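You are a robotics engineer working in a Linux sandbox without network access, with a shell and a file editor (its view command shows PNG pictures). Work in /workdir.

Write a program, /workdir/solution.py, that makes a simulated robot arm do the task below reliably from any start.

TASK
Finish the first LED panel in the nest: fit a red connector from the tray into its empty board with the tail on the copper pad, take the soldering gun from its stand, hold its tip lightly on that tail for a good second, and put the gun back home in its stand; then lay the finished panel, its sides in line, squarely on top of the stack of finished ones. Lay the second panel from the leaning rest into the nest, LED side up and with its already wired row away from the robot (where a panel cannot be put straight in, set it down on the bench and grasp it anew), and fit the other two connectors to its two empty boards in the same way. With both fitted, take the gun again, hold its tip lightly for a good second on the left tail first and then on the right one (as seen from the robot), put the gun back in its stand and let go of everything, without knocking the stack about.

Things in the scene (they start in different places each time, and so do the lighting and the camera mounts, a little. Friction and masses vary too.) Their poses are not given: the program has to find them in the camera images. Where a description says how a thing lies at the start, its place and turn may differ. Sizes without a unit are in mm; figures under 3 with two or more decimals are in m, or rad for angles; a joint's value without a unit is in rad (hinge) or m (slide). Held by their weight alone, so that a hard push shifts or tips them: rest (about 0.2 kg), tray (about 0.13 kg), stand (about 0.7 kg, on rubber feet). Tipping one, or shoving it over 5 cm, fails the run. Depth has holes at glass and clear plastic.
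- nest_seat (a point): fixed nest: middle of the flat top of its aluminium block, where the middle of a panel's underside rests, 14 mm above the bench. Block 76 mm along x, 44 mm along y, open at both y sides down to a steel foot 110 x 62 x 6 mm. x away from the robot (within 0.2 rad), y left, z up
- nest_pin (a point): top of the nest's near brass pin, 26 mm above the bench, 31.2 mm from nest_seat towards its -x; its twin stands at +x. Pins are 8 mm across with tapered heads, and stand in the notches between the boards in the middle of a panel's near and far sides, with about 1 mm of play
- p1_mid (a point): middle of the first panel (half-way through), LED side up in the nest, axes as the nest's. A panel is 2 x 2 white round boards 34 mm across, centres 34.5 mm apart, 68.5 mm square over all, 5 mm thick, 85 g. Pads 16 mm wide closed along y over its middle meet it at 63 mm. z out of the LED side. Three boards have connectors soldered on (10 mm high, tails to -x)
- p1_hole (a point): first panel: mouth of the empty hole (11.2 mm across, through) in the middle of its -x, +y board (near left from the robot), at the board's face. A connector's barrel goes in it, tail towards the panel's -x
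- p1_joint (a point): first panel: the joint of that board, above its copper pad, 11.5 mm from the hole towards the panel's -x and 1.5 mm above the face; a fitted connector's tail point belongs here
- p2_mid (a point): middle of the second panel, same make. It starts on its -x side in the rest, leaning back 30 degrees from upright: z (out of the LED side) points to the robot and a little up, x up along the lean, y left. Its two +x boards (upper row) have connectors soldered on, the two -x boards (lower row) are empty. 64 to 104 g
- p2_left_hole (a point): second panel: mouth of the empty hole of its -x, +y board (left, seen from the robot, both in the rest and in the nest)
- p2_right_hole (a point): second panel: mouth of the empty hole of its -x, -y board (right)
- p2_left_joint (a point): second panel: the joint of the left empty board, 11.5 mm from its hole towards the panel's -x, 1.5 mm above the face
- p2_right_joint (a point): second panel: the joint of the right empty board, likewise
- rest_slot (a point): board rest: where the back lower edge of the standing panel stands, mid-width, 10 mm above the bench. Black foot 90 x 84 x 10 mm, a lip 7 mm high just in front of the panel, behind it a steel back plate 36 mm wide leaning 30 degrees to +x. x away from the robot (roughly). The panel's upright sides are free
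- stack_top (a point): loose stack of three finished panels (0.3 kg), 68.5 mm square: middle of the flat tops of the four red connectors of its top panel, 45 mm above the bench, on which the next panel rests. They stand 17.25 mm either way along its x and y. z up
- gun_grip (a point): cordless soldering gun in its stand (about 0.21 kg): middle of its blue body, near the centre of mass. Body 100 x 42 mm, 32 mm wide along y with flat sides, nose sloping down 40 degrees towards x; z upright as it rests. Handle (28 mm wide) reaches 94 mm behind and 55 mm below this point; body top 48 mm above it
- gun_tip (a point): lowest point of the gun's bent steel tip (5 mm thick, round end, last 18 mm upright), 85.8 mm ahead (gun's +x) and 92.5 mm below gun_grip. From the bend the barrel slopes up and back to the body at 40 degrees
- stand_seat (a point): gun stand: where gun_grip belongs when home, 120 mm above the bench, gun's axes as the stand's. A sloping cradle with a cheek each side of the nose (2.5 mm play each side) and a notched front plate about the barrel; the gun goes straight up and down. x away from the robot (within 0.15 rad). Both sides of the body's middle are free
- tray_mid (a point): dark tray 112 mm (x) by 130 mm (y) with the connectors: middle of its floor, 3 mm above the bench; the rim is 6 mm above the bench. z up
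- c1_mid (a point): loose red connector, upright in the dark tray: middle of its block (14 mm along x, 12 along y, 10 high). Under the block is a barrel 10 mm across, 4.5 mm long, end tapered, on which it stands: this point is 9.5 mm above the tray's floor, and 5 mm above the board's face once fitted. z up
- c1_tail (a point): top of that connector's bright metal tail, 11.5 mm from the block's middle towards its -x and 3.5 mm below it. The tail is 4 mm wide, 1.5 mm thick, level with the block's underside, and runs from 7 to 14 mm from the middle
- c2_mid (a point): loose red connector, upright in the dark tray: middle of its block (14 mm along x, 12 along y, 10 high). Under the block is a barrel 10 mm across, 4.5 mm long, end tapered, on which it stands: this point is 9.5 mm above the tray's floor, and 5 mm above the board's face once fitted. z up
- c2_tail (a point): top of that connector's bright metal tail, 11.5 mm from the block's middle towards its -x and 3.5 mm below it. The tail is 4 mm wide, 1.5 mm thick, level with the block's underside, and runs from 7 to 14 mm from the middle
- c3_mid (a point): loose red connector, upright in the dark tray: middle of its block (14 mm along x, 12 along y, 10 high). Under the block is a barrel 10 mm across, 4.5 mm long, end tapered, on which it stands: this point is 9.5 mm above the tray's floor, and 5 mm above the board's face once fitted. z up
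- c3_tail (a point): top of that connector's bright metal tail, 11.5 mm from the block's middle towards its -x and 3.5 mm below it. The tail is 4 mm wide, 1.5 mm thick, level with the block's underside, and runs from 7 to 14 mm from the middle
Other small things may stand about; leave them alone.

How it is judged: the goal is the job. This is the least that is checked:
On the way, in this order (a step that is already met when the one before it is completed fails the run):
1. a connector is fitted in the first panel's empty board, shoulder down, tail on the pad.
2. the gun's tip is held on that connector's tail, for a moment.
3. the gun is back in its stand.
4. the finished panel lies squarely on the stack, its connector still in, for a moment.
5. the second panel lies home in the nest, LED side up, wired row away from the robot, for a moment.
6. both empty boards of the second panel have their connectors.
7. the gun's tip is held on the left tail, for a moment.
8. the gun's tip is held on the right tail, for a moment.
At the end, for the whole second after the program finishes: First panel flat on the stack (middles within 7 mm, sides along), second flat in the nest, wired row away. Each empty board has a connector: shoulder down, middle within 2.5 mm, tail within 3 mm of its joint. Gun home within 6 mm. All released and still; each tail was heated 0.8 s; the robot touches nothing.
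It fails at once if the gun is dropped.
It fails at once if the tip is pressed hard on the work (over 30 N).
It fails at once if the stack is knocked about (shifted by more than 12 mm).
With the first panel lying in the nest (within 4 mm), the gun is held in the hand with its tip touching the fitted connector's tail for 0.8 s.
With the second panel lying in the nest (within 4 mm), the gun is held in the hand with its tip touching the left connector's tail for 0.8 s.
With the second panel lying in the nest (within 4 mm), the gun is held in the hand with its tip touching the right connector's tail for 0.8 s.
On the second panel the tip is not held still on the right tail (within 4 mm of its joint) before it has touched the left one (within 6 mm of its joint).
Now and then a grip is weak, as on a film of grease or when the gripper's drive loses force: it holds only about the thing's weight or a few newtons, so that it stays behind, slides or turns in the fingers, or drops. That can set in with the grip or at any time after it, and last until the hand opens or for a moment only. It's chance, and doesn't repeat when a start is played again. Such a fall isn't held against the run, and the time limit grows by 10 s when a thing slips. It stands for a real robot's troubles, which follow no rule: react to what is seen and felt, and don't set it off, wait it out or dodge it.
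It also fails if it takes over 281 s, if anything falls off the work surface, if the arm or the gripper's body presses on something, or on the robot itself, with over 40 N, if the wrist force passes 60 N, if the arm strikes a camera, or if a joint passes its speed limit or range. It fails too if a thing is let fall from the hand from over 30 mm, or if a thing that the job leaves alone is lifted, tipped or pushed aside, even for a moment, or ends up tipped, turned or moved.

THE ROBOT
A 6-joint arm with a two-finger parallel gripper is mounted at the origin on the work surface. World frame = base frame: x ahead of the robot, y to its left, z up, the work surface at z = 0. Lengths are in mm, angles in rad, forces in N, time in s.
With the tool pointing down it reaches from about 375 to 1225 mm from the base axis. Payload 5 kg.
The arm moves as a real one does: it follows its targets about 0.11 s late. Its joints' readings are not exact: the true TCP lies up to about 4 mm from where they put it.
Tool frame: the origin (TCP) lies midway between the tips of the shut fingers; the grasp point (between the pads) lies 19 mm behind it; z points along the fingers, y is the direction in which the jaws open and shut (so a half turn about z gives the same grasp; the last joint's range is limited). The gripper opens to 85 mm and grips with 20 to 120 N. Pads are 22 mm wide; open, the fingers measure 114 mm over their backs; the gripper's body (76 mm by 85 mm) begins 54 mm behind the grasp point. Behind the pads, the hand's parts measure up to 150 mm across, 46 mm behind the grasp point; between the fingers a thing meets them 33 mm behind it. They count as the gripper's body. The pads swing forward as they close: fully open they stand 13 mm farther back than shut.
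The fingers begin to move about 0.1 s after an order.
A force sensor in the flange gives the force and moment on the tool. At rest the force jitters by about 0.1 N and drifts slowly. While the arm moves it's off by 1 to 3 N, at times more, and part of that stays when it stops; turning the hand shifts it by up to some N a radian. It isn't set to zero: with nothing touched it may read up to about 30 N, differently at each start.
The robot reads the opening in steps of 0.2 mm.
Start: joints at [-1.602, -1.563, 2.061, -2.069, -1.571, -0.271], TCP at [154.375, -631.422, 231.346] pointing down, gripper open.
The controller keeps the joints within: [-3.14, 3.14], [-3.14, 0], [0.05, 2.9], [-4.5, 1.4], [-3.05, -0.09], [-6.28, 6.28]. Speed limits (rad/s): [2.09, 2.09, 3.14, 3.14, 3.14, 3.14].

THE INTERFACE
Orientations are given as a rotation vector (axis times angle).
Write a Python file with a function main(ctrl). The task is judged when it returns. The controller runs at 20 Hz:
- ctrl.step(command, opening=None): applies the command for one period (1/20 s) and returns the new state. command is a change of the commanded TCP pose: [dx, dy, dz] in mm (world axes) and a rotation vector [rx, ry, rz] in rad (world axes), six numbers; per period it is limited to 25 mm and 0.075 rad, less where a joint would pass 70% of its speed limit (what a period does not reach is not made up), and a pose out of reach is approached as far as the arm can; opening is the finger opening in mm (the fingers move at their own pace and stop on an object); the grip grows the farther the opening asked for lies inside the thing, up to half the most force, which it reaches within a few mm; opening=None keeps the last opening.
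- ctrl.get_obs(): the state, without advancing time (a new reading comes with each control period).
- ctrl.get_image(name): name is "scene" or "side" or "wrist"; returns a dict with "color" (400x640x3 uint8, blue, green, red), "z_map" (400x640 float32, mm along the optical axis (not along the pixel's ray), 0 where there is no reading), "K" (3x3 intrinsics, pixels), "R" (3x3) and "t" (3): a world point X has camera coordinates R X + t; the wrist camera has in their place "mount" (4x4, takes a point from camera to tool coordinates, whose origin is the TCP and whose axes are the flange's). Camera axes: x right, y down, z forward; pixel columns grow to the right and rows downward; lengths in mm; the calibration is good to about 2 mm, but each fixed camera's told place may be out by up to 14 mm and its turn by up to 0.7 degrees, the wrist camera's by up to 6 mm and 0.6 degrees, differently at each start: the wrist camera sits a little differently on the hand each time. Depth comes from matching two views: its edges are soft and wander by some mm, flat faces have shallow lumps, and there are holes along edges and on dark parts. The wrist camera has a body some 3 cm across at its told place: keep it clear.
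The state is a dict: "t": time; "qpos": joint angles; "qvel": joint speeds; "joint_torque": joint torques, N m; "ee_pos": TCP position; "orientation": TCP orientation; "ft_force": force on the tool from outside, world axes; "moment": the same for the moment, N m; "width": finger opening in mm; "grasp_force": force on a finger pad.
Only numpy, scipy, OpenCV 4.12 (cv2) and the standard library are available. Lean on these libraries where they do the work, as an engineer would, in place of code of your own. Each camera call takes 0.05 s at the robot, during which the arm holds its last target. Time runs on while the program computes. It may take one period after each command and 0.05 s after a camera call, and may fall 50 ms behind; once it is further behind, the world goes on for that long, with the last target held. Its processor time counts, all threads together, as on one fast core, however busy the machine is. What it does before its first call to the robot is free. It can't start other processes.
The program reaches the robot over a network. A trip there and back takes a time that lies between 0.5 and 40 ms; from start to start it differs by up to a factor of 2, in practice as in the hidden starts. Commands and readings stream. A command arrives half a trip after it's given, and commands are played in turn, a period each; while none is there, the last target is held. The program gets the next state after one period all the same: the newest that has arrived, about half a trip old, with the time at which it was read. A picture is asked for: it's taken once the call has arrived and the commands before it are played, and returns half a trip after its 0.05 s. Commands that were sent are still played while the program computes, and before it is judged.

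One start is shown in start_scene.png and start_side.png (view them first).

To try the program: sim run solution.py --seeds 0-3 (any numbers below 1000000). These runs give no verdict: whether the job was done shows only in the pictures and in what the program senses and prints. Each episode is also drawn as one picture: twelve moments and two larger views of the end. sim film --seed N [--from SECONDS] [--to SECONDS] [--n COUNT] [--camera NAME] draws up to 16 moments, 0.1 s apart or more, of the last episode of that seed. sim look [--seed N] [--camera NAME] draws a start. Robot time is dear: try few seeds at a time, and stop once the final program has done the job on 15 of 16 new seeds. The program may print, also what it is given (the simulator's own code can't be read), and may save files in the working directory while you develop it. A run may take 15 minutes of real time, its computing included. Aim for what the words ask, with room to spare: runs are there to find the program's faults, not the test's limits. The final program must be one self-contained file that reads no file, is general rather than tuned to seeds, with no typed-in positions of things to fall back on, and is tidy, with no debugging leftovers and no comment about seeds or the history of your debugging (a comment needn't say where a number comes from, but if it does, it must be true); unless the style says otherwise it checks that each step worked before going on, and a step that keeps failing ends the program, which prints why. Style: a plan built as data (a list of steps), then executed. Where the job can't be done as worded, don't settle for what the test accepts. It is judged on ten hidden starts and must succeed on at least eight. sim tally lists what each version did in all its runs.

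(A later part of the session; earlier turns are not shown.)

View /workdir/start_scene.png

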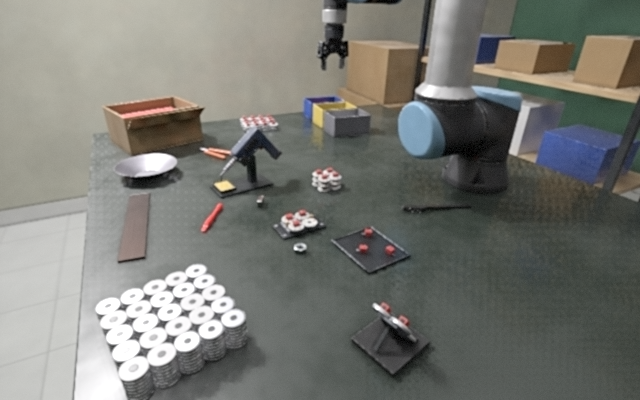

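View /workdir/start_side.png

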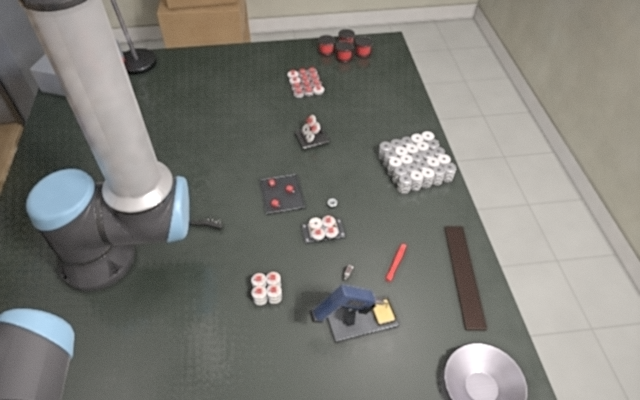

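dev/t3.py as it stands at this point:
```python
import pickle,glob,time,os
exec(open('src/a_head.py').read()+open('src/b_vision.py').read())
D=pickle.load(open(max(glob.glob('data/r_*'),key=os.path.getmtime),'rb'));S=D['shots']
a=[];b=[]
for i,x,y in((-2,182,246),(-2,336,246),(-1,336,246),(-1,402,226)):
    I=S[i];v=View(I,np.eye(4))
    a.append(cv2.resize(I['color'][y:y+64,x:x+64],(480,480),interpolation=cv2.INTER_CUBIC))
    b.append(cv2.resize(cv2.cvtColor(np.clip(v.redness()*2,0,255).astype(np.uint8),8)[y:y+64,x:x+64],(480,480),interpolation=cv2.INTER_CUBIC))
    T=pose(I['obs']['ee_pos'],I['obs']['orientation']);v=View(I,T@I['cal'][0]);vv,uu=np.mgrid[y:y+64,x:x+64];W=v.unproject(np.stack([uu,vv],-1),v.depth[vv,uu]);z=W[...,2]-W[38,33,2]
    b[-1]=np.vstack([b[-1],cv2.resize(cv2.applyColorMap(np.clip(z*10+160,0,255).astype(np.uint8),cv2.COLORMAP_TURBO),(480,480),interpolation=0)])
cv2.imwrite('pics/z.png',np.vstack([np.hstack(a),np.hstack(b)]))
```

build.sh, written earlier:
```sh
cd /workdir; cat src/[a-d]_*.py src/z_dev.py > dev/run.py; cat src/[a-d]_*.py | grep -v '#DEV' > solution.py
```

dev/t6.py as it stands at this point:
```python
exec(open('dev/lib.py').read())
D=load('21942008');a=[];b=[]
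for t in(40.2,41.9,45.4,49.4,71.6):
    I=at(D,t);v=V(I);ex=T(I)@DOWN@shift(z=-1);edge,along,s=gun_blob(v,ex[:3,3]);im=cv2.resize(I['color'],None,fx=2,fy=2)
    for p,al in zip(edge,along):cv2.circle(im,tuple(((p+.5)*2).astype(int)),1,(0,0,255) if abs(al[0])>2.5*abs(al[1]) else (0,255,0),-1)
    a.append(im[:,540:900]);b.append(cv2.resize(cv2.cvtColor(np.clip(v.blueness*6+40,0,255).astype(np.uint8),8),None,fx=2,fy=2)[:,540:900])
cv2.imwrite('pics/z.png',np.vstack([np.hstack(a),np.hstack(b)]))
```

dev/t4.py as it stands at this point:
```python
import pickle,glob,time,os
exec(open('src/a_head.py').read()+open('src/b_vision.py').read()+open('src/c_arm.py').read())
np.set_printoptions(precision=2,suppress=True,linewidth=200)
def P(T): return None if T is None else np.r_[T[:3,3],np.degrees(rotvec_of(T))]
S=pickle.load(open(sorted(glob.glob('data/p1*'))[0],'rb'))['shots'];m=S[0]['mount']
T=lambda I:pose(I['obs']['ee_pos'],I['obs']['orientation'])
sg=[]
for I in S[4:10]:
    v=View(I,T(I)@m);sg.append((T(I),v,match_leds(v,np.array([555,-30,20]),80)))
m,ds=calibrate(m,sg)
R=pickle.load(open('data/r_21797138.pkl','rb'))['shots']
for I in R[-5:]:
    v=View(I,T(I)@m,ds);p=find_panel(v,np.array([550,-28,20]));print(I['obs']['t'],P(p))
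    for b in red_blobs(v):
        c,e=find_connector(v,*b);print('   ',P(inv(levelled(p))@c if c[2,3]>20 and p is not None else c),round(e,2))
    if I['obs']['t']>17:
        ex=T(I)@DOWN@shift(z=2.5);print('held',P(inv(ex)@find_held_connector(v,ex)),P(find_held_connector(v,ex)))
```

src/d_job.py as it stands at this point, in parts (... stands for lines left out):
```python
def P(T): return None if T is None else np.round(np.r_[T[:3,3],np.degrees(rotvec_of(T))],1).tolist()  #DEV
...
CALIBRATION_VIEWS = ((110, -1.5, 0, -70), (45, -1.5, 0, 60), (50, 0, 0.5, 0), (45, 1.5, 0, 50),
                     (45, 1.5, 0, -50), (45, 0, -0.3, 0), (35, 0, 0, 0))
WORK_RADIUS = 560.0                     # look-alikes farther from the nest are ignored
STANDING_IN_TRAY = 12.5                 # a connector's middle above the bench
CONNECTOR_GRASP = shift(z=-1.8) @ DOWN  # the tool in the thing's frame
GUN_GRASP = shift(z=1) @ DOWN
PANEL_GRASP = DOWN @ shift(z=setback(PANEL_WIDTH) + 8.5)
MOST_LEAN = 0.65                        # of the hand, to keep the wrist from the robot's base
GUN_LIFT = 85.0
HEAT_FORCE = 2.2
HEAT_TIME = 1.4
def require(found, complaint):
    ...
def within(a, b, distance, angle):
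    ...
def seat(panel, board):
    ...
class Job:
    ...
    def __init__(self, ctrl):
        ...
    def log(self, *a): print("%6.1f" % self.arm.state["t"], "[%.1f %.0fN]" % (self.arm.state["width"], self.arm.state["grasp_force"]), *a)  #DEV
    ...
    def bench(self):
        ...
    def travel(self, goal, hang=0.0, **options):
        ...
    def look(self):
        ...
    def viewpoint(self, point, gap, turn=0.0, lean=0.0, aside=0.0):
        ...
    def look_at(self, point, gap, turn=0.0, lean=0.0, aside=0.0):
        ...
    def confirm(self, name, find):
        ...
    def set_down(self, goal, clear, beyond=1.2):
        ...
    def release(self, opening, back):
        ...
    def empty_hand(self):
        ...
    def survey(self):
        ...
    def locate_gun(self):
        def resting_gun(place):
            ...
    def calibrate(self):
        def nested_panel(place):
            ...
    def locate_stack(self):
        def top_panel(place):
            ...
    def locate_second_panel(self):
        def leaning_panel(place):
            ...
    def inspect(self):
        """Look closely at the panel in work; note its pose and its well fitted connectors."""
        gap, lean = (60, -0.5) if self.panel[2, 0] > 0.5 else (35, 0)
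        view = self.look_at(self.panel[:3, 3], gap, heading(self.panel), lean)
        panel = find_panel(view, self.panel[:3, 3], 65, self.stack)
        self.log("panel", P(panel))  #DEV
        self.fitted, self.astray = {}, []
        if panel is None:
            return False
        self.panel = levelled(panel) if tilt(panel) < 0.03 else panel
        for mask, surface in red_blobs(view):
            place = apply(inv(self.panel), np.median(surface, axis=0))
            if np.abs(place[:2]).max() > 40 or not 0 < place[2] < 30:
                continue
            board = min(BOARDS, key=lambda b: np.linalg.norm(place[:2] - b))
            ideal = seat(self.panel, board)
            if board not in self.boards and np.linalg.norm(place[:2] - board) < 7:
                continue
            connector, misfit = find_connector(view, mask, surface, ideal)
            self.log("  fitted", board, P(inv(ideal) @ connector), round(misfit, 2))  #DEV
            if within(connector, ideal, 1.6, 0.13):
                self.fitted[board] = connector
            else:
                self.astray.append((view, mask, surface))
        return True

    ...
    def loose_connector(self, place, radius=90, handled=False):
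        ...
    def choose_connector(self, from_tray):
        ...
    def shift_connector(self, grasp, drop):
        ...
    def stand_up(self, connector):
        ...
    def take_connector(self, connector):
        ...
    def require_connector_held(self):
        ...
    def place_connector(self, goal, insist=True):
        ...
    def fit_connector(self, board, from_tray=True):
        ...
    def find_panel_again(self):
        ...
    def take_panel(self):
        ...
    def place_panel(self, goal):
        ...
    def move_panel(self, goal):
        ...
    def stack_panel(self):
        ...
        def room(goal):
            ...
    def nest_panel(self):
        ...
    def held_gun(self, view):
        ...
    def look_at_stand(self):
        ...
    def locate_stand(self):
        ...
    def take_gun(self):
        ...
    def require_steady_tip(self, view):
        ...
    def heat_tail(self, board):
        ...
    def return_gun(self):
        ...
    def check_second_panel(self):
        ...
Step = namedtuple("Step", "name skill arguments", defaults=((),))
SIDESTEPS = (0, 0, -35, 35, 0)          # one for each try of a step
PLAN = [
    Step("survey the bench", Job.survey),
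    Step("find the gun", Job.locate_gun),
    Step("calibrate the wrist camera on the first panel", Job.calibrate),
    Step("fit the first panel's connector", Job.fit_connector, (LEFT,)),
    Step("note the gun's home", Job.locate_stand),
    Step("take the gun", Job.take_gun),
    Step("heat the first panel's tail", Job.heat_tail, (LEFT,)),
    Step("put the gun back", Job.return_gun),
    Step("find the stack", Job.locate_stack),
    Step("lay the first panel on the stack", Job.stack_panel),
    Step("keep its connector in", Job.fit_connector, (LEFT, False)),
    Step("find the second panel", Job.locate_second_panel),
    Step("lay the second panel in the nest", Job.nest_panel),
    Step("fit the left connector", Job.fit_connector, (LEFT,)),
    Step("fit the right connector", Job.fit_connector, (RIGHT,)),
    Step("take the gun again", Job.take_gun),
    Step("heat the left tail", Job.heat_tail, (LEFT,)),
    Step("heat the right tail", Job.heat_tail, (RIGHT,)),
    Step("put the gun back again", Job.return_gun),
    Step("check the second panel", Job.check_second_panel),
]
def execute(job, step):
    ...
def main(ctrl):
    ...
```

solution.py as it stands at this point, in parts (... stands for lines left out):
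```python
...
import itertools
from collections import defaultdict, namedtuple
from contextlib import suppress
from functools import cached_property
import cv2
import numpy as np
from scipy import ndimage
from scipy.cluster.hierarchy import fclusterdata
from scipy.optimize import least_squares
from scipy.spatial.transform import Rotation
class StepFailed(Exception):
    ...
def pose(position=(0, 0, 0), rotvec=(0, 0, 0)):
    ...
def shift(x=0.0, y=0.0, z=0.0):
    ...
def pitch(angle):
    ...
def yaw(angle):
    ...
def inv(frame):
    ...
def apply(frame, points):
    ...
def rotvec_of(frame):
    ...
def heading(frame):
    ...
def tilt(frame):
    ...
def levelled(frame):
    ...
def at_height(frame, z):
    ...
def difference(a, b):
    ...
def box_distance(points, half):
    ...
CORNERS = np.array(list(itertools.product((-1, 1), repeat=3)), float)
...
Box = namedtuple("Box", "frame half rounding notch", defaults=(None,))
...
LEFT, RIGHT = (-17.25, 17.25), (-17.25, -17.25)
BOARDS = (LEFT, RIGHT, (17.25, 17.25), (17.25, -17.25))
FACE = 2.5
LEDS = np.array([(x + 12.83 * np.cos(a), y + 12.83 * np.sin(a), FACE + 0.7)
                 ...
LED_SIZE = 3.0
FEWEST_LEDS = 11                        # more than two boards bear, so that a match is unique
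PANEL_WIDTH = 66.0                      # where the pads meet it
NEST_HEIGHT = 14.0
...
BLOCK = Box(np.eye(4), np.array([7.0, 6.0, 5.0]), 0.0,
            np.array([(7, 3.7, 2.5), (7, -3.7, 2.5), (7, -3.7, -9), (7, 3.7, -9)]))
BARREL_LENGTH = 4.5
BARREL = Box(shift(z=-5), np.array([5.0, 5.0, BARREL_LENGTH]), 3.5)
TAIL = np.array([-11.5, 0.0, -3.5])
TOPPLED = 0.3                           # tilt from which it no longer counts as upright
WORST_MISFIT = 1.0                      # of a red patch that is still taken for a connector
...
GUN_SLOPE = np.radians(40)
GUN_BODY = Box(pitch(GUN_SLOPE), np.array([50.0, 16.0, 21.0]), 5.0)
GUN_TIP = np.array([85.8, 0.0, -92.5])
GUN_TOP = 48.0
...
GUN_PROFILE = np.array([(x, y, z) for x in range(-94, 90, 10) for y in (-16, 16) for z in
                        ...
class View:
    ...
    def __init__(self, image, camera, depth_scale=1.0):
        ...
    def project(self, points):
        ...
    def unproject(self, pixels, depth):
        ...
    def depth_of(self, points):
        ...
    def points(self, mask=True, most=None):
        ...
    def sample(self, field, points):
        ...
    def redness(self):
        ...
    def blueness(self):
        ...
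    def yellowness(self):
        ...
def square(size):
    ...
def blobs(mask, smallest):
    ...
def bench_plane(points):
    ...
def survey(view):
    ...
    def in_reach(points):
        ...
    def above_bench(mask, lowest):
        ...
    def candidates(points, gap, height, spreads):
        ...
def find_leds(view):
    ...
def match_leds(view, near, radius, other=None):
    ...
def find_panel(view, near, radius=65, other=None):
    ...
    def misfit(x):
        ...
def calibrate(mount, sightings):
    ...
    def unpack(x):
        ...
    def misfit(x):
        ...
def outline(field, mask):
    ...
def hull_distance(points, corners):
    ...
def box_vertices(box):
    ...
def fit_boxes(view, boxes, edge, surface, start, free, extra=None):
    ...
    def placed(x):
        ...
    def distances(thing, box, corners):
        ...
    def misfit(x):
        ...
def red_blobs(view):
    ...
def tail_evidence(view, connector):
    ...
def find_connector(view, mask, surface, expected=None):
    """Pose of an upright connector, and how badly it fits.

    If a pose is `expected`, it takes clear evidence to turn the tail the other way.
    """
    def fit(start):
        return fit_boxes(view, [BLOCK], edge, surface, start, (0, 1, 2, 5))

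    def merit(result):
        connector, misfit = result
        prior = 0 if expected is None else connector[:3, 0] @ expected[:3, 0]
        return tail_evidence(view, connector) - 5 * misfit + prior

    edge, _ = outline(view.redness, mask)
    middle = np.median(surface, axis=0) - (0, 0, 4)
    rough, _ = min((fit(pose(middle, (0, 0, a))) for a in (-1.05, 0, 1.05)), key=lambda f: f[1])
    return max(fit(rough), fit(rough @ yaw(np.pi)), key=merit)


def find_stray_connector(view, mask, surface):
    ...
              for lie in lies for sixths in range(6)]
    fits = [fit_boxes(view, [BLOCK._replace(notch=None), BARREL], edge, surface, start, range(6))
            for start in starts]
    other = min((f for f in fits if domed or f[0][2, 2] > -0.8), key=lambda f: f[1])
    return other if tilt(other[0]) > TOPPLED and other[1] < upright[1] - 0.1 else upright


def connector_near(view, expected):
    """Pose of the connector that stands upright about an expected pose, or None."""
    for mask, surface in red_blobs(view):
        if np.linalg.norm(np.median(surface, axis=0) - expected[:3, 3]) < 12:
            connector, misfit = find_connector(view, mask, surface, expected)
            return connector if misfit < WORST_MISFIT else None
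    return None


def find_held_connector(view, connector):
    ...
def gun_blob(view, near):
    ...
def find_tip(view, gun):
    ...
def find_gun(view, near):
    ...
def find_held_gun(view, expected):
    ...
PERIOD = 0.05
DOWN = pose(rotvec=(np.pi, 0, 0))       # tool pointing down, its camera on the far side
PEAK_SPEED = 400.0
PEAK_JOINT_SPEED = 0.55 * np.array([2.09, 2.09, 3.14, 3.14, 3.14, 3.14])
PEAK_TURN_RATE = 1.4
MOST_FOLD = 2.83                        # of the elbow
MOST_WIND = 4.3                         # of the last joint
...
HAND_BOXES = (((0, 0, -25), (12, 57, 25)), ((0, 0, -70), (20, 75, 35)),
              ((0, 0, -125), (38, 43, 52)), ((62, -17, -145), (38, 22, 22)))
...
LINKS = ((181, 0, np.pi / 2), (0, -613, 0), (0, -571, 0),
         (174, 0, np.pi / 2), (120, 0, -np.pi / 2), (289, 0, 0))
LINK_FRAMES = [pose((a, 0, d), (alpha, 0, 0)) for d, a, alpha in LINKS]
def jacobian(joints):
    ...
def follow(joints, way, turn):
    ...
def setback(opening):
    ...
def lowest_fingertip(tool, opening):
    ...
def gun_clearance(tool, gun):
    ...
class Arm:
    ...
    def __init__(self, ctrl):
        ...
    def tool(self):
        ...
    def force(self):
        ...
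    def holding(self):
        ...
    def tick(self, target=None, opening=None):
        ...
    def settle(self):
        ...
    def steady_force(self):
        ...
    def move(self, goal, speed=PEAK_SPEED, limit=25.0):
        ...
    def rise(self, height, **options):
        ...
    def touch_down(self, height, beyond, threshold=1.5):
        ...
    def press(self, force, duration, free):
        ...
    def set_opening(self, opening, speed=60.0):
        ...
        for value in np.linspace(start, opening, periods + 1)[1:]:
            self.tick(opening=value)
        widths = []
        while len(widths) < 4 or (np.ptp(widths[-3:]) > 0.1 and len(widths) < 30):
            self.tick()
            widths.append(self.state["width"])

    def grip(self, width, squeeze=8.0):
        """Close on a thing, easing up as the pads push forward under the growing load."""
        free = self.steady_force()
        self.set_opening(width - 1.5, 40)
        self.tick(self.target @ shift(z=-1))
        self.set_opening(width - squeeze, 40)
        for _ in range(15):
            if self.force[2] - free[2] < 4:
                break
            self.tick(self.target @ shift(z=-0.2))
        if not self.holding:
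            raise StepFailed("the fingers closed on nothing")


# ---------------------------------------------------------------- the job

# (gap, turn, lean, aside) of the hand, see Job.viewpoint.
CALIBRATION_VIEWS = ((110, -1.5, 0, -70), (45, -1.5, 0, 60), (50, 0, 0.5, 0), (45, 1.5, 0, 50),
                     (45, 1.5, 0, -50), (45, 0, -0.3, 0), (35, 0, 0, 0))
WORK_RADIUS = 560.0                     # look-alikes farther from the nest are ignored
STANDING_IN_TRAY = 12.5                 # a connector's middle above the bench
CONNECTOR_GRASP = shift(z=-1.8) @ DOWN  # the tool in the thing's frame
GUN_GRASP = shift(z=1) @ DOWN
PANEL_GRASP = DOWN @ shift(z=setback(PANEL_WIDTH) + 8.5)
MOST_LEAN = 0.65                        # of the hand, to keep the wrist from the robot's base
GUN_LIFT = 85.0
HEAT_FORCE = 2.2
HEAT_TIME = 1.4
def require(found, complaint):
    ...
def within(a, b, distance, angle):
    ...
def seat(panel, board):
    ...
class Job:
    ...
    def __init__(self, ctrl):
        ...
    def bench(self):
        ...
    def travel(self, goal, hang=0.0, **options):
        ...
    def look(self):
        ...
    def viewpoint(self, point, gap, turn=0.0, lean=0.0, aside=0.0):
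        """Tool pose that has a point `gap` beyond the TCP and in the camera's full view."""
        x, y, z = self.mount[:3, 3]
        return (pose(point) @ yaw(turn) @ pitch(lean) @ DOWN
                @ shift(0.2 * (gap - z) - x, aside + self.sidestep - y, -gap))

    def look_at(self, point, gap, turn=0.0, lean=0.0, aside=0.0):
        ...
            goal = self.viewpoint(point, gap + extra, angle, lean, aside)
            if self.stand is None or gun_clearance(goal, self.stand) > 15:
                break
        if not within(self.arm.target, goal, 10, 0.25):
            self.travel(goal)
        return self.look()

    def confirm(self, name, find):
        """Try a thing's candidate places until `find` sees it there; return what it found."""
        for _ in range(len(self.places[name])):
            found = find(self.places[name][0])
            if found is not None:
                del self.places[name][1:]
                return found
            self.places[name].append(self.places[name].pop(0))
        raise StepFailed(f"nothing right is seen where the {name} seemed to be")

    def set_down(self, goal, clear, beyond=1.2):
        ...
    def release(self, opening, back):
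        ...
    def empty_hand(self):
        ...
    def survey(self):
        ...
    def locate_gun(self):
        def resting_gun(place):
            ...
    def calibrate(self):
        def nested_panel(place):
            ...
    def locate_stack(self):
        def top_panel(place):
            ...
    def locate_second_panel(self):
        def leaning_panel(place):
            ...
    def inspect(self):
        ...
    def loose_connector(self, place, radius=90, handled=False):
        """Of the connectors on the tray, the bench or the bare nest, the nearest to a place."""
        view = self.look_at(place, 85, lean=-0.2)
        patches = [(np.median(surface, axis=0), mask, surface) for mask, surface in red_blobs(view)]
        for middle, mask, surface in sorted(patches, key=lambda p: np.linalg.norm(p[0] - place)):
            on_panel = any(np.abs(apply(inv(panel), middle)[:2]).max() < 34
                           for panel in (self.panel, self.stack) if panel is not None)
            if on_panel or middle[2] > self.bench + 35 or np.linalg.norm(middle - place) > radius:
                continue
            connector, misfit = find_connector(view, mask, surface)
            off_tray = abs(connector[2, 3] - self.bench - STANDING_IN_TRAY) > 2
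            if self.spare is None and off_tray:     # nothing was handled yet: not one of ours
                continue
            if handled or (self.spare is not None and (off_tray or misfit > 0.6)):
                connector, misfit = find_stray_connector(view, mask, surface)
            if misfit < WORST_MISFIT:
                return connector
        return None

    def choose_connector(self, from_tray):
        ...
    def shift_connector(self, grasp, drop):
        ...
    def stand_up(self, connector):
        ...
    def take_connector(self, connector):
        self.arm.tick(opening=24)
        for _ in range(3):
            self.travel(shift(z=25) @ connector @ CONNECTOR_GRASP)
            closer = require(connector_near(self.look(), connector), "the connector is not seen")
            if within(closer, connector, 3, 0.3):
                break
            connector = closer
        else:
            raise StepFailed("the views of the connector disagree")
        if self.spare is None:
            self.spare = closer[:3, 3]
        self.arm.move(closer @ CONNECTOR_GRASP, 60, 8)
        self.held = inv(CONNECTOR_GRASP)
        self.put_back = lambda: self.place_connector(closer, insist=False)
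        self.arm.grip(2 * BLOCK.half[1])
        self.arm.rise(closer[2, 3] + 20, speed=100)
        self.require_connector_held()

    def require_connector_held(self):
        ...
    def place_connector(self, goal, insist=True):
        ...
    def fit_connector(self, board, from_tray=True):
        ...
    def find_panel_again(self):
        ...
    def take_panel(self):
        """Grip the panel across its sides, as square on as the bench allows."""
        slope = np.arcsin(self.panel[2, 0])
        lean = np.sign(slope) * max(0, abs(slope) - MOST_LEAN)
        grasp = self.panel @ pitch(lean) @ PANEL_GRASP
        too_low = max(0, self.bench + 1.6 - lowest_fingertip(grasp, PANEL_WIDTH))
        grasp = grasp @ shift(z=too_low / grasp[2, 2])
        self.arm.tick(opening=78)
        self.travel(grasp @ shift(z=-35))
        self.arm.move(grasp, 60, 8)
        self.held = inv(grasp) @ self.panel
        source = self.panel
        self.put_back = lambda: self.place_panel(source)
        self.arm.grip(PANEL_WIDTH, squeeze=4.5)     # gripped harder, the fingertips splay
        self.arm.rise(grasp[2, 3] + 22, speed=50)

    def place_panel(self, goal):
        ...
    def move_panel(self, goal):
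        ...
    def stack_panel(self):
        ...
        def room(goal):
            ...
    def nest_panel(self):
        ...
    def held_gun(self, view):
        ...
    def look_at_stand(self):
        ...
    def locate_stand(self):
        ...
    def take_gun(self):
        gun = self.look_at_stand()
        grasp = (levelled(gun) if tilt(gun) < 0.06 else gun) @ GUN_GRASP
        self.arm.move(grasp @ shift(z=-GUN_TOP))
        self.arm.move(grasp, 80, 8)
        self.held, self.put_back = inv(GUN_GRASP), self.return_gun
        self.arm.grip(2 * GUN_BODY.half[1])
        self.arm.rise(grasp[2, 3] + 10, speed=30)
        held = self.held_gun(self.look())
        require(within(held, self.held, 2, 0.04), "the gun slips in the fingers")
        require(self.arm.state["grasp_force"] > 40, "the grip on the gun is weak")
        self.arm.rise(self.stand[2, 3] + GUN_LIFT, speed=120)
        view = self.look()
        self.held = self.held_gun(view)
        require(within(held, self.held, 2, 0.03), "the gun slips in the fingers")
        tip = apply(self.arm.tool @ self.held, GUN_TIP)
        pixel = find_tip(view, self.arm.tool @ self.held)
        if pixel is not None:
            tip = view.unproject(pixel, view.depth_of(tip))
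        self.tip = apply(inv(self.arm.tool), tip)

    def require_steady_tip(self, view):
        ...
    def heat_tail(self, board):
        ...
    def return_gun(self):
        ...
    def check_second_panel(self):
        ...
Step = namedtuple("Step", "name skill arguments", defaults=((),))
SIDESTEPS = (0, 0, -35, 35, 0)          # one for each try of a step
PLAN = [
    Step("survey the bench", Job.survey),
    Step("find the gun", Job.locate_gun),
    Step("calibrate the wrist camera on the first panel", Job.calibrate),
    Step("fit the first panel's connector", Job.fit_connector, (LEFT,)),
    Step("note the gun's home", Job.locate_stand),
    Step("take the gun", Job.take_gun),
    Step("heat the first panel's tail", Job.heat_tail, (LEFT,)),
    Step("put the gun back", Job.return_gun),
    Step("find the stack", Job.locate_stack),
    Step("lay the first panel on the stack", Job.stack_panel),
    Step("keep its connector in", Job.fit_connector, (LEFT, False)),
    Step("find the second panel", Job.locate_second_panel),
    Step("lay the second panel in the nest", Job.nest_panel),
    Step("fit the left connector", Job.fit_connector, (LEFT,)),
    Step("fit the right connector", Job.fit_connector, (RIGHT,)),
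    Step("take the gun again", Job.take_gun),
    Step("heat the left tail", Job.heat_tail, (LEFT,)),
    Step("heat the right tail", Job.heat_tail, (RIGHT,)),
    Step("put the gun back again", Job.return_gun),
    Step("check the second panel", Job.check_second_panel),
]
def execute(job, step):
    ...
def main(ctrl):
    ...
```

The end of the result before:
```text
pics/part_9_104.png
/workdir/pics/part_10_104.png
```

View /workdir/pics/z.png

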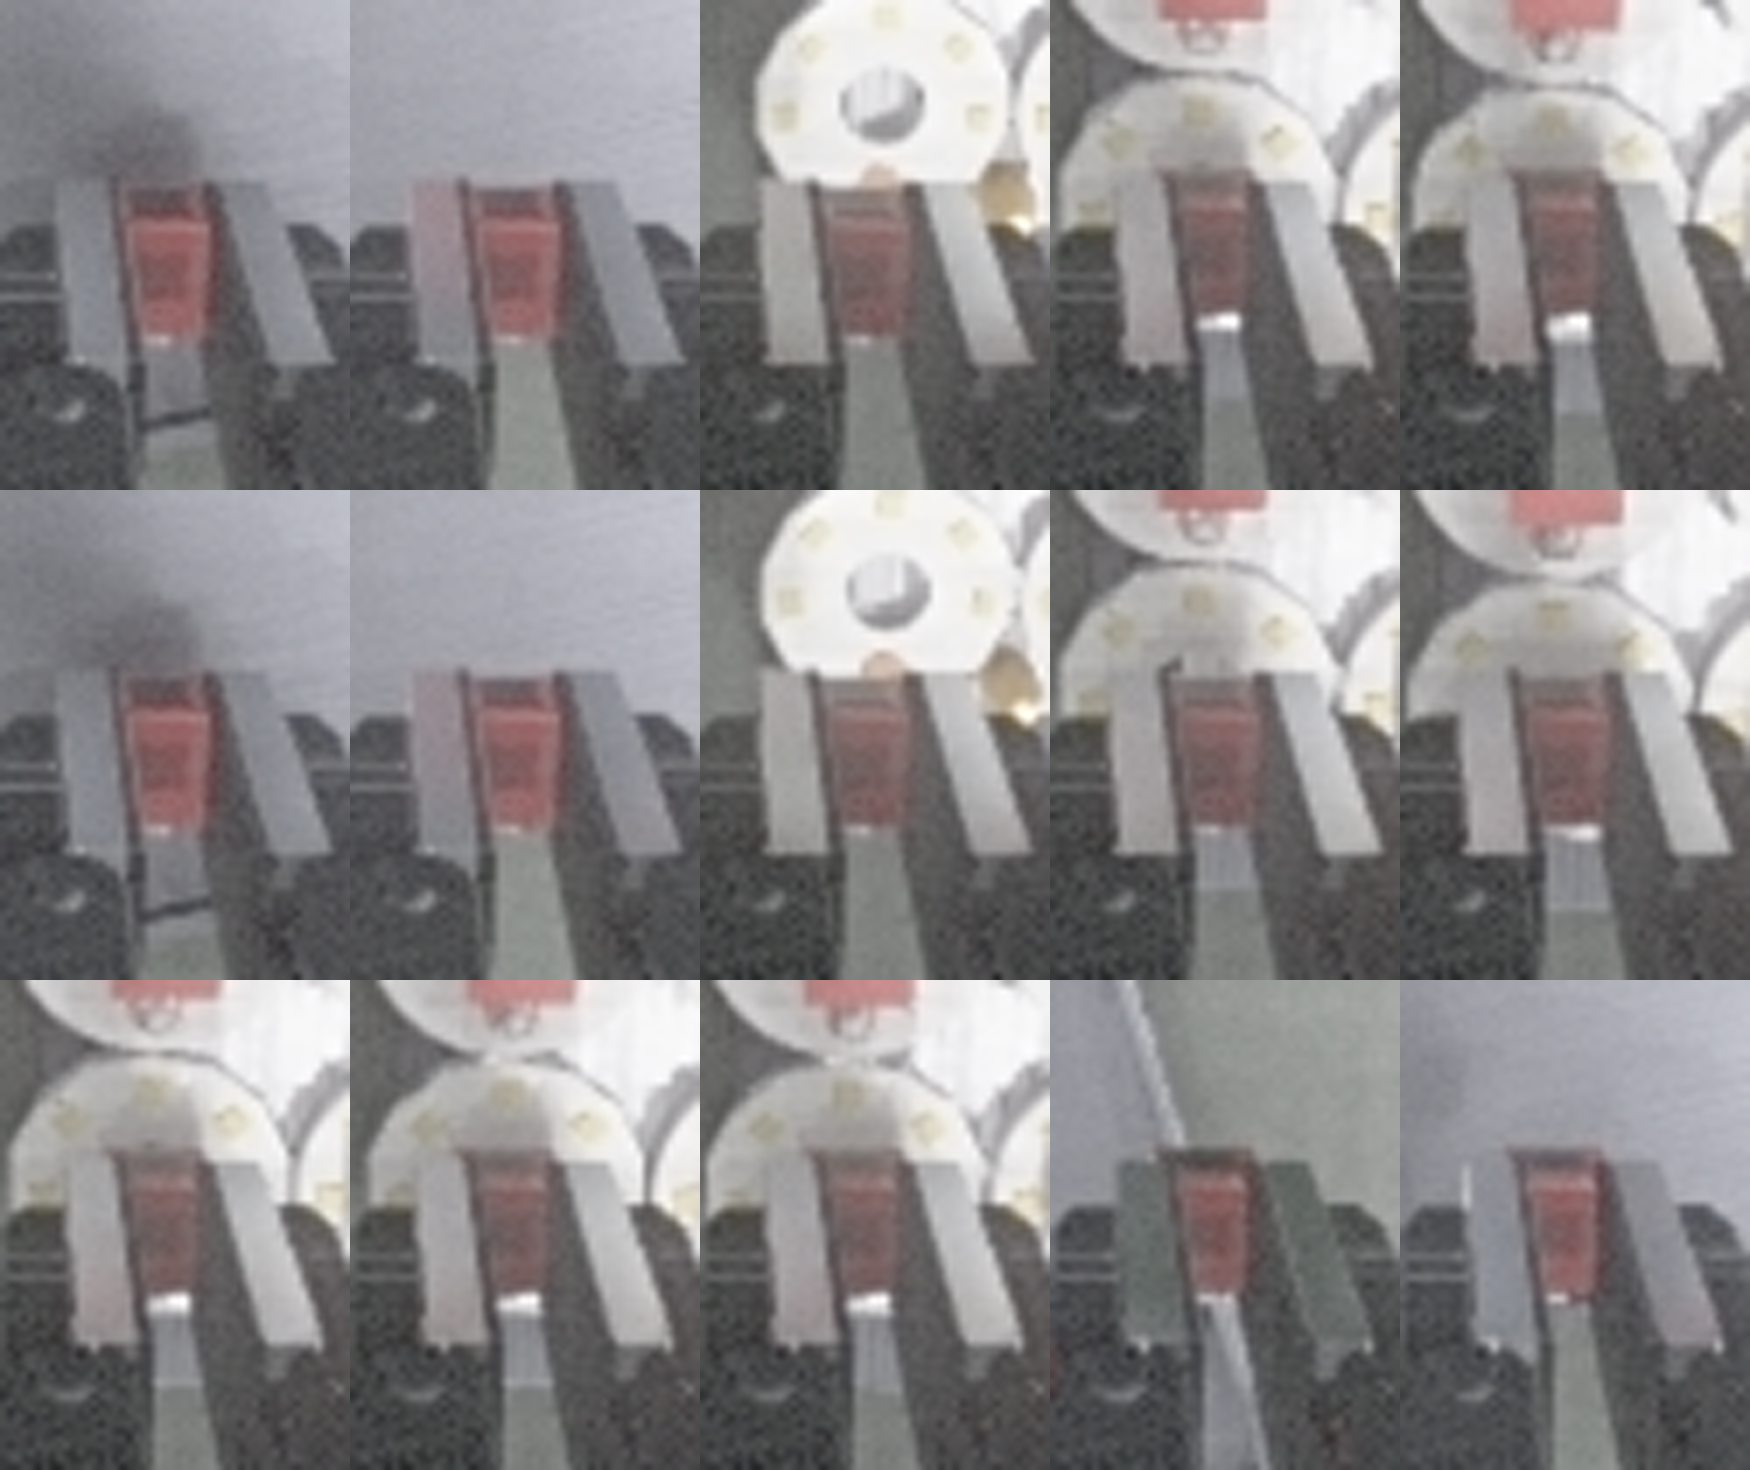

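```bash
cd /workdir && cat > dev/t3.py <<'E'
exec(open('dev/lib.py').read())
rows=[]
for f in sorted(glob.glob('data/r_*'),key=os.path.getmtime):
    if not os.path.isdir(f): continue
    if f[-8:] not in '21947280 21989869 21989972 21991063 21994487 22054666 22056756 22058041 22068509 22321242 22322803 22325585 22327379 22492927'.split(): continue
    D=load(f[-8:])
    for s in D['shots']:
        if s['name']!='wrist' or s['obs']['t']<17 or s['obs']['grasp_force']>0: continue
        v=V(s)
        for m,sf in red_blobs(v):
            mid=np.median(sf,0)
            if mid[2]>65 or v.depth_of(mid)>260 or v.camera[2,2]>-0.93: continue
            u=v.project(mid)
            if abs(u[0]-320)>130 or abs(u[1]-200)>140: continue
            c,mis=find_connector(v,m,sf)
            top=apply(c,[(x,y,5) for x in(-4.5,4.5) for y in(-3.5,3.5)])
            r=v.sample(v.redness,top);g=v.sample(v.color[...,1],top);d=v.sample(v.depth,top)-v.depth_of(top)
            ray=v.camera[:3,3]-mid
            rows.append((int(f[-8:]),s['obs']['t'],mid[2],mis,r.min(),g.max(),(r/g).min(),np.abs(d).max(),*np.degrees(np.arctan(ray[:2]/ray[2]))))
R=np.array(rows);print(len(R));print(np.percentile(R[:,3:8],[0,1,5,50,95,99,100],axis=0))
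for r in R[np.argsort(R[:,6])[:40]]:print(int(r[0]),r[1:])
E
python3 dev/t3.py; grep -h " close " logs/*.txt | sed 's/.*close//' | tail -40 | tr '\n' ' '; sed -n '/def shift_connector/,/def take_connector/p' src/d_job.py
```

```text
706
[[  0.23  -5.    63.1   -0.06   0.08]
 [  0.25  24.32  73.47   0.14   0.21]
 [  0.27  62.53  80.34   0.49   0.3 ]
 [  0.36 110.56 116.06   0.98   0.7 ]
 [  0.74 127.64 152.35   1.23  17.13]
 [  0.92 129.93 189.89   1.36  93.75]
 [  1.48 130.88 228.76   1.41 116.59]]
22492927 [ 25.17  15.84   0.93  -3.41  94.15  -0.06  84.89 -24.65  29.71]
22492927 [ 34.3   21.24   1.48  -5.   213.42  -0.05  75.9  -11.1  -23.  ]
22492927 [ 30.18  18.81   1.09  -4.   160.83  -0.04  14.67 -14.71 -23.5 ]
22492927 [ 27.24  18.39   1.08  -3.05 228.76  -0.01  18.16  -6.93 -25.  ]
22492927 [ 23.1   18.38   1.08  -2.86 228.36  -0.01  17.31  -6.9  -25.  ]
22492927 [ 21.68  18.89   0.45  24.03 221.48   0.11   1.07  14.67 -23.58]
22492927 [ 27.81  18.69   0.93  20.91 218.94   0.11   3.12  -5.27 -23.04]
22056756 [ 21.9   18.21   0.4   29.91 217.19   0.14   0.5   16.07 -20.32]
22492927 [ 30.8   18.77   0.73  22.78 191.01   0.18   8.83 -11.97 -20.23]
22492927 [ 28.38  18.56   0.54  38.83 186.71   0.25   1.12  -3.94 -20.8 ]
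21994487 [126.95  18.05   0.37  55.21 190.06   0.29   0.51  25.55   1.88]
21991063 [ 83.08  64.61   0.91  49.49 162.71   0.32   3.16 -25.21  -7.87]
21991063 [ 82.06  63.98   0.92  51.26 167.92   0.34   4.25 -25.96  -3.22]
22492927 [ 28.95  18.58   0.74  39.7  130.92   0.35   4.66  -2.25 -18.02]
21947280 [ 21.41  17.61   0.39  64.36 179.84   0.36   0.94  19.74 -20.68]
21989869 [ 81.43  63.71   0.75  45.04 117.43   0.38   3.55 -25.08  -8.64]
22056756 [ 99.87  18.06   0.33  68.37 177.73   0.38   1.01  16.38 -19.94]
22492927 [ 34.87  18.42   0.39  68.57 174.     0.39   0.35 -16.23 -22.08]
21994487 [ 92.72  63.87   0.84  54.18 133.76   0.41   3.03 -29.6   10.53]
22327379 [ 79.81  64.67   0.88  42.34 134.46   0.42   3.87 -19.67  -7.15]
21991063 [115.27  18.4    0.52  69.79 164.     0.43   1.5   15.69  -9.43]
22492927 [ 35.44  18.61   0.5   72.99 171.     0.43   0.85 -20.29 -19.69]
22058041 [ 82.52  64.58   0.79  50.57 126.51   0.43   3.56 -25.21   5.43]
21991063 [100.22  18.36   0.5   71.96 163.78   0.44   1.36  15.71  -9.67]
21994487 [ 92.72  64.4    0.75  57.42 137.54   0.44   2.72 -29.19  -0.55]
21994487 [ 93.75  64.52   0.82  52.49 129.58   0.45   2.54 -25.8    3.47]
21991063 [ 19.38  18.26   0.49  73.79 162.34   0.45   0.63  15.67  -9.55]
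21989869 [ 81.43  64.16   0.92  47.93 111.67   0.46  93.54 -26.19   2.08]
22054666 [125.29  60.81   0.48  74.09 159.89   0.46   1.51   3.39   8.31]
22054666 [125.42  61.25   0.49  74.41 158.31   0.47   1.5    3.37   8.28]
21947280 [ 79.38  64.3    0.81  57.58 125.77   0.48   2.24 -28.69   1.4 ]
22054666 [129.74  61.     0.48  76.86 160.6    0.48   0.66   3.39   8.16]
22321242 [ 79.72  64.36   0.82  62.5  129.52   0.48   4.43 -25.18   8.09]
22054666 [134.03  61.11   0.49  76.64 158.37   0.48   2.26   3.39   8.14]
22054666 [129.62  60.99   0.5   77.92 159.68   0.49   0.92   3.41   8.17]
22054666 [133.9   61.16   0.49  77.71 158.9    0.49   0.63   3.41   8.16]
21994487 [ 93.75  63.75   0.64  54.4  110.24   0.49   3.54 -25.47  -7.02]
22492927 [ 19.09  18.75   0.28  78.84 159.32   0.49   1.68   4.35  -7.38]
21989869 [102.06  18.     0.45  82.4  165.29   0.5    0.88 -15.97  -0.22]
21947280 [ 79.38  64.85   0.79  56.92 127.95   0.5    2.32 -27.17  11.89]
 [-0.0, -0.0, -0.3, 0.0, 0.0, 0.8]  [0.2, -0.8, -0.4, 0.0, 0.0, -3.2]  [0.0, -0.3, -0.6, 0.0, 0.0, -0.8]  [0.3, 0.2, -0.4, 0.0, 0.0, 1.0]  [0.4, -0.4, -0.3, 0.0, 0.0, 1.2]  [0.4, -0.4, -0.6, 0.0, 0.0, 0.1]  [0.6, 0.2, -0.5, 0.0, 0.0, -0.3]  [0.0, -0.4, -0.3, 0.0, 0.0, 0.8]  [-0.6, 0.1, -0.6, 0.0, 0.0, 2.1]  [0.7, -0.2, 0.2, 0.0, 0.0, 1.0]  [0.5, -0.2, -0.7, 0.0, 0.0, 0.7]  [0.5, -0.2, -0.6, 0.0, 0.0, 1.1]  [0.5, -0.5, -0.0, 0.0, 0.0, -0.6]  [0.5, -0.1, -0.1, 0.0, 0.0, 0.1]  [0.0, -0.1, -0.4, 0.0, 0.0, -0.0]  [0.4, -0.2, -0.1, 0.0, 0.0, 2.4]  [0.3, 0.3, -0.0, 0.0, 0.0, 0.7]  [-0.2, 0.0, -0.3, 0.0, 0.0, -0.7]  [-0.0, -0.6, -0.2, 0.0, 0.0, -2.0]  [0.4, 0.2, -0.2, 0.0, 0.0, 0.8]  [0.0, 0.3, -0.6, 0.0, 0.0, -0.8]  [0.5, 0.8, -0.3, 0.0, 0.0, -2.2]  [0.2, 0.0, -0.6, 0.0, 0.0, -0.9]  [-0.2, 0.1, -0.7, 0.0, 0.0, -0.1]  [0.0, -0.5, -0.3, 0.0, 0.0, -3.6]  [0.5, 0.1, -0.4, 0.0, 0.0, -1.4]  [0.7, -0.3, -0.3, 0.0, 0.0, -0.2]  [0.5, 0.2, -0.2, 0.0, 0.0, -1.6]  [0.8, 0.3, -0.2, 0.0, 0.0, -0.8]     def shift_connector(self, grasp, drop):
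        """Pinch a connector with the tool at `grasp`, and let it go with the tool at `drop`."""
        self.arm.tick(opening=23)
        self.travel(shift(z=25) @ grasp, 8)
        self.arm.move(shift(z=4) @ grasp, 60, 8)
        if self.arm.touch_down(grasp[2, 3], 0):
            self.arm.tick(shift(z=1) @ self.arm.target)
        self.arm.grip(14, 6)
        self.arm.rise(grasp[2, 3] + 35, speed=100)
        self.travel(shift(z=35) @ drop, 8)
        self.require_connector_held()
        self.lost.append(self.spare)
        self.arm.move(shift(z=5) @ drop, 60, 8)
        self.arm.touch_down(drop[2, 3], 2)
        self.arm.tick(shift(z=0.3) @ self.arm.target)
        self.release(23, 30)

    def stand_up(self, connector):
        """Bring a toppled connector to the tray's free spot and stand it on its barrel.

        Pinched from 45 degrees, a half turn of the hand swaps its far side with its upper side.
        """
        spot = pose(self.spare)
        floor = self.spare[2] - BLOCK.half[2] - BARREL_LENGTH
        slanted = pitch(np.pi / 4) @ DOWN @ shift(z=-1.2)
        for _ in range(5):
            top = connector[:3, 2]
            if top[2] > 0.8:        # only leaning
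                frame = connector if connector[0, 0] > 0 else connector @ yaw(np.pi)
            elif top[2] > -0.8:     # on a side: its top is to point away from the robot
                frame = pose(connector[:3, 3], (0, 0, np.arctan2(top[1], top[0])))
            else:                   # on its head
                frame = pose(connector[:3, 3], (0, 0, np.arctan(np.tan(heading(connector)))))
            if top[2] < 0.8 and within(frame, spot, 12, 0.5):
                self.log("tumble")  #DEV
                grasp = frame @ slanted @ shift(-3.2) @ yaw(np.pi)
                grasp = shift(z=floor + 1.5 - lowest_fingertip(grasp, 12)) @ grasp
                self.shift_connector(grasp, spot @ slanted @ shift(3.2))
            else:
                self.log("relocate")  #DEV
                # One that lies on a side is pinched between top and barrel, clear of its tail.
                across = yaw(np.pi / 2 if abs(top[2]) < 0.8 else 0) @ CONNECTOR_GRASP
                lower = 3 if top[2] < 0.8 else 0
                self.shift_connector(frame @ across, spot @ shift(z=-lower) @ across)
            connector = require(self.loose_connector(self.spare, 25, handled=True),
                                "the connector rolled away")
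            if tilt(connector) < TOPPLED:
                return connector
        raise StepFailed("the connector does not stand up")

    def take_connector(self, connector):
```

```bash
cd /workdir && cp src/b_vision.py /tmp/b_old.py && python3 - <<'E'
exec(open('dev/ed.py').read())
sub('src/b_vision.py',
("""    rough, _ = min((fit(pose(middle, (0, 0, a))) for a in (-1.05, 0, 1.05)), key=lambda f: f[1])
""","""    fits = [fit(pose(middle, (0, 0, sixths * np.pi / 3))) for sixths in range(6)]
    rough, _ = min(fits, key=lambda f: f[1])
"""),
("""def connector_near(view, expected):""",'''def glares(view, connector):
    """Whether a connector stands at this pose, but with its red washed out by a lamp."""
    top = apply(connector, CORNERS[::2] * (4.5, 3.5, 0) + (0, 0, BLOCK.half[2]))
    present = np.abs(view.sample(view.depth, top) - view.depth_of(top)) < 3
    pale = view.sample(view.redness, top) < 0.27 * view.sample(view.color[..., 1], top)
    return np.any(present & pale)


def connector_near(view, expected):'''))
sub('src/c_arm.py',
('''    def grip(self, width, squeeze=8.0):
        """Close on a thing, easing up as the pads push forward under the growing load."""
''','''    def grip(self, width, squeeze=4.5):
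        """Close on a thing, easing up as the pads push forward under the growing load.

        What is held at the fingertips is squeezed only gently, as a hard grip splays them.
        """
'''))
sub('src/d_job.py',
("self.arm.grip(PANEL_WIDTH, squeeze=4.5)     # gripped harder, the fingertips splay","self.arm.grip(PANEL_WIDTH)"),
("self.arm.grip(2 * GUN_BODY.half[1])","self.arm.grip(2 * GUN_BODY.half[1], squeeze=8)"),
("self.arm.grip(14, 6)","self.arm.grip(2 * BLOCK.half[0], squeeze=6)"),
("""        x, y, z = self.mount[:3, 3]
""","""        x, y, z = self.mount[:3, 3]
        gap += abs(self.sidestep) / 2       # to clear the neighbours
"""),
("""    def confirm(self, name, find):""",'''    def look_down_on(self, thing):
        """Picture from straight overhead, where the hand itself shades off any glare."""
        return self.look_at(thing[:3, 3], 65, heading(thing), OVERHEAD)

    def confirm(self, name, find):'''),
("view = self.look_at(place, 85, lean=-0.2)","view = self.look_at(place, 85, lean=OVERHEAD)"),
("""WORK_RADIUS =""","""OVERHEAD = -0.2                         # the lean that puts the camera right above a point
WORK_RADIUS ="""),
("""        self.log("panel", P(panel))  #DEV
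""","""        if panel is None or any(glares(view, seat(panel, board)) for board in self.boards):
            self.log("GLARE panel")  #DEV
            view = self.look_down_on(self.panel)
            panel = find_panel(view, self.panel[:3, 3], 65, self.stack)
        self.log("panel", P(panel))  #DEV
"""),
("""            self.travel(shift(z=25) @ connector @ CONNECTOR_GRASP)
            closer = require(connector_near(self.look(), connector), "the connector is not seen")
""","""            above = shift(z=25) @ connector @ CONNECTOR_GRASP
            self.travel(above)
            view = self.look()
            closer = connector_near(view, connector)
            if closer is None or glares(view, connector):
                self.log("GLARE connector")  #DEV
                view = self.look_down_on(connector)
                closer = require(connector_near(view, connector), "the connector is not seen")
                self.travel(above)
"""))
E
sh build.sh; awk 'length>100' solution.py
cat > dev/t4.py <<'E'
exec(open('dev/lib.py').read())
old={};exec(open('src/a_head.py').read()+open('/tmp/b_old.py').read(),old)
D=load('22492927');c=pose((471.6,122.2,14.1),(0,0,np.radians(-118.5)))
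for s in D['shots']:
    if s['obs']['t']>26:
        v=V(s);r=connector_near(v,c);print(glares(v,c),None if r is None else P(inv(c)@r))
n=0;ta=tb=0
for f in '21947280 21989869 21989972 21991063 21994487 22054666 22056756 22058041 22068509 22321242 22322803 22325585 22327379'.split():
    for s in load(f)['shots']:
        if s['name']!='wrist' or s['obs']['t']<17 or s['obs']['grasp_force']>0: continue
        v=V(s)
        for m,sf in red_blobs(v):
            mid=np.median(sf,0);u=v.project(mid)
            if mid[2]>35 or v.depth_of(mid)>260 or abs(u[0]-320)>130 or abs(u[1]-200)>140: continue
            t=time.time();a,ma=old['find_connector'](v,m,sf);ta+=time.time()-t;t=time.time();b,mb=find_connector(v,m,sf);tb+=time.time()-t;n+=1
            d=difference(a,b)
            if d[0]>.3 or d[1]>.04 or glares(v,b): print(f,round(s['obs']['t'],1),P(a),round(ma,2),P(b),round(mb,2),glares(v,b))
print(n,ta/n,tb/n)
E
python3 dev/t4.py
```

```text
      misfit 1.0254276926245918
True None
      misfit 0.9281387524668836
True [ 3.16  0.15 -0.5   0.    0.    5.9 ]
True [ 0.3  -0.33 -0.66  0.    0.    4.96]
False [-0.03 -0.36 -0.61  0.    0.    3.06]
False [-0.17 -0.39 -0.54  0.    0.    2.49]
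False [-0.22 -0.35 -0.37  0.    0.    1.99]
False [-0.18 -0.36  0.01  0.    0.    2.53]
      misfit 1.0174384911169616
True None
      misfit 1.3191907920509174
True None
True None
True None
      misfit 1.4780345091600435
True None
False [-0.01 -0.04 -0.52  0.    0.    3.36]
False [-0.13 -0.18 -0.2   0.    0.    2.7 ]
False [-0.22 -0.1  -0.3   0.    0.    3.15]
21989869 17.8 [580.49  12.17  27.78   0.     0.    -0.98] 0.4 [580.17  12.23  27.6    0.     0.     1.67] 0.43 False
21989869 17.9 [580.71  12.88  24.8    0.     0.    -0.53] 0.41 [580.46  12.93  24.65   0.     0.     1.91] 0.41 False
21989869 18.0 [580.76  12.89  24.85   0.     0.    -0.07] 0.4 [580.47  12.94  24.71   0.     0.     2.06] 0.41 False
21989972 94.2 [562.92 -74.52  25.15   0.     0.    -9.59] 0.35 [562.56 -74.48  24.96   0.     0.    -9.93] 0.33 False
21989972 119.8 [562.95 -74.61  24.96   0.     0.    -8.97] 0.35 [562.53 -74.55  24.79   0.     0.    -9.54] 0.32 False
21989972 158.1 [568.3  -40.19  24.4    0.     0.    -9.34] 0.39 [568.66 -40.26  24.65   0.     0.   -10.11] 0.37 False
21991063 98.2 [585.69  10.19  25.13   0.     0.     9.65] 0.36 [585.31  10.15  24.89   0.     0.    10.5 ] 0.36 False
21991063 113.1 [585.66  10.26  25.04   0.     0.     9.33] 0.34 [585.35  10.22  24.84   0.     0.    10.04] 0.34 False
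21991063 127.3 [585.66  10.23  25.04   0.     0.     9.7 ] 0.34 [585.35  10.19  24.85   0.     0.     9.99] 0.33 False
21994487 33.1 [609.72 -17.56  24.91   0.     0.    -9.8 ] 0.37 [609.28 -17.48  24.75   0.     0.    -9.26] 0.38 False
21994487 76.2 [609.61 -17.43  24.91   0.     0.    -9.8 ] 0.34 [609.2  -17.35  24.73   0.     0.    -9.07] 0.36 False
21994487 108.9 [603.92 -52.14  25.01   0.     0.    -9.27] 0.34 [603.54 -52.09  24.82   0.     0.    -9.71] 0.34 False
21994487 109.0 [603.95 -52.12  25.02   0.     0.    -9.18] 0.34 [603.58 -52.08  24.84   0.     0.    -9.41] 0.34 False
21994487 179.3 [603.97 -52.    25.34   0.     0.    -9.48] 0.36 [603.57 -51.95  25.1    0.     0.    -9.38] 0.34 False
22056756 21.9 [474.34 181.56  13.25   0.     0.   -70.62] 0.4 [474.34 181.56  13.25   0.     0.   -70.62] 0.4 True
22056756 95.6 [598.17  48.33  25.28   0.     0.    -5.92] 0.41 [597.8   48.38  25.01   0.     0.    -4.97] 0.4 False
22056756 108.6 [598.19  48.2   25.05   0.     0.    -5.29] 0.37 [597.79  48.25  24.94   0.     0.    -3.87] 0.39 False
22056756 108.8 [598.14  48.22  25.06   0.     0.    -4.94] 0.4 [597.79  48.24  24.91   0.     0.    -3.61] 0.41 False
22056756 122.1 [598.21  48.13  25.19   0.     0.    -5.35] 0.4 [597.77  48.2   25.01   0.     0.    -3.84] 0.41 False
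22056756 160.8 [598.17  48.39  25.03   0.     0.    -4.78] 0.39 [597.75  48.43  24.85   0.     0.    -3.65] 0.39 False
22058041 97.6 [576.08 -11.33  24.98   0.     0.   -11.24] 0.29 [575.73 -11.25  24.8    0.     0.   -10.86] 0.33 False
22058041 97.7 [576.08 -11.34  24.97   0.     0.   -11.26] 0.31 [575.74 -11.25  24.72   0.     0.   -10.52] 0.34 False
22068509 17.3 [587.14  -9.74  25.02   0.     0.    -5.19] 0.4 [586.81  -9.71  24.84   0.     0.    -5.9 ] 0.42 False
22068509 17.4 [587.14  -9.75  24.98   0.     0.    -5.15] 0.39 [586.81  -9.73  24.79   0.     0.    -5.59] 0.41 False
22068509 31.6 [587.14  -9.69  25.2    0.     0.    -5.79] 0.36 [586.87  -9.67  25.02   0.     0.    -5.64] 0.33 False
22322803 17.2 [595.69 -25.4   24.22   0.     0.     4.25] 0.35 [595.39 -25.44  23.97   0.     0.     4.35] 0.33 False
22322803 17.2 [593.67   9.14  23.88   0.     0.     1.82] 0.43 [593.3    9.13  23.64   0.     0.     2.78] 0.46 False
22322803 17.4 [598.36 -24.29  25.52   0.     0.     3.87] 0.34 [598.11 -24.32  25.35   0.     0.     4.19] 0.33 False
22322803 65.3 [596.34  10.24  25.2    0.     0.     1.62] 0.44 [596.06  10.24  24.94   0.     0.     3.51] 0.46 False
22322803 110.6 [596.5   10.09  25.15   0.     0.     2.1 ] 0.4 [596.13  10.07  24.95   0.     0.     3.54] 0.38 False
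22322803 124.7 [596.51  10.    25.12   0.     0.     2.  ] 0.4 [596.14   9.98  24.95   0.     0.     3.21] 0.38 False
22327379 32.0 [572.28  -8.32  25.29   0.     0.     0.75] 0.3 [571.98  -8.32  25.17   0.     0.     1.23] 0.3 False
554 0.0955834724412498 0.15134449685093299
```

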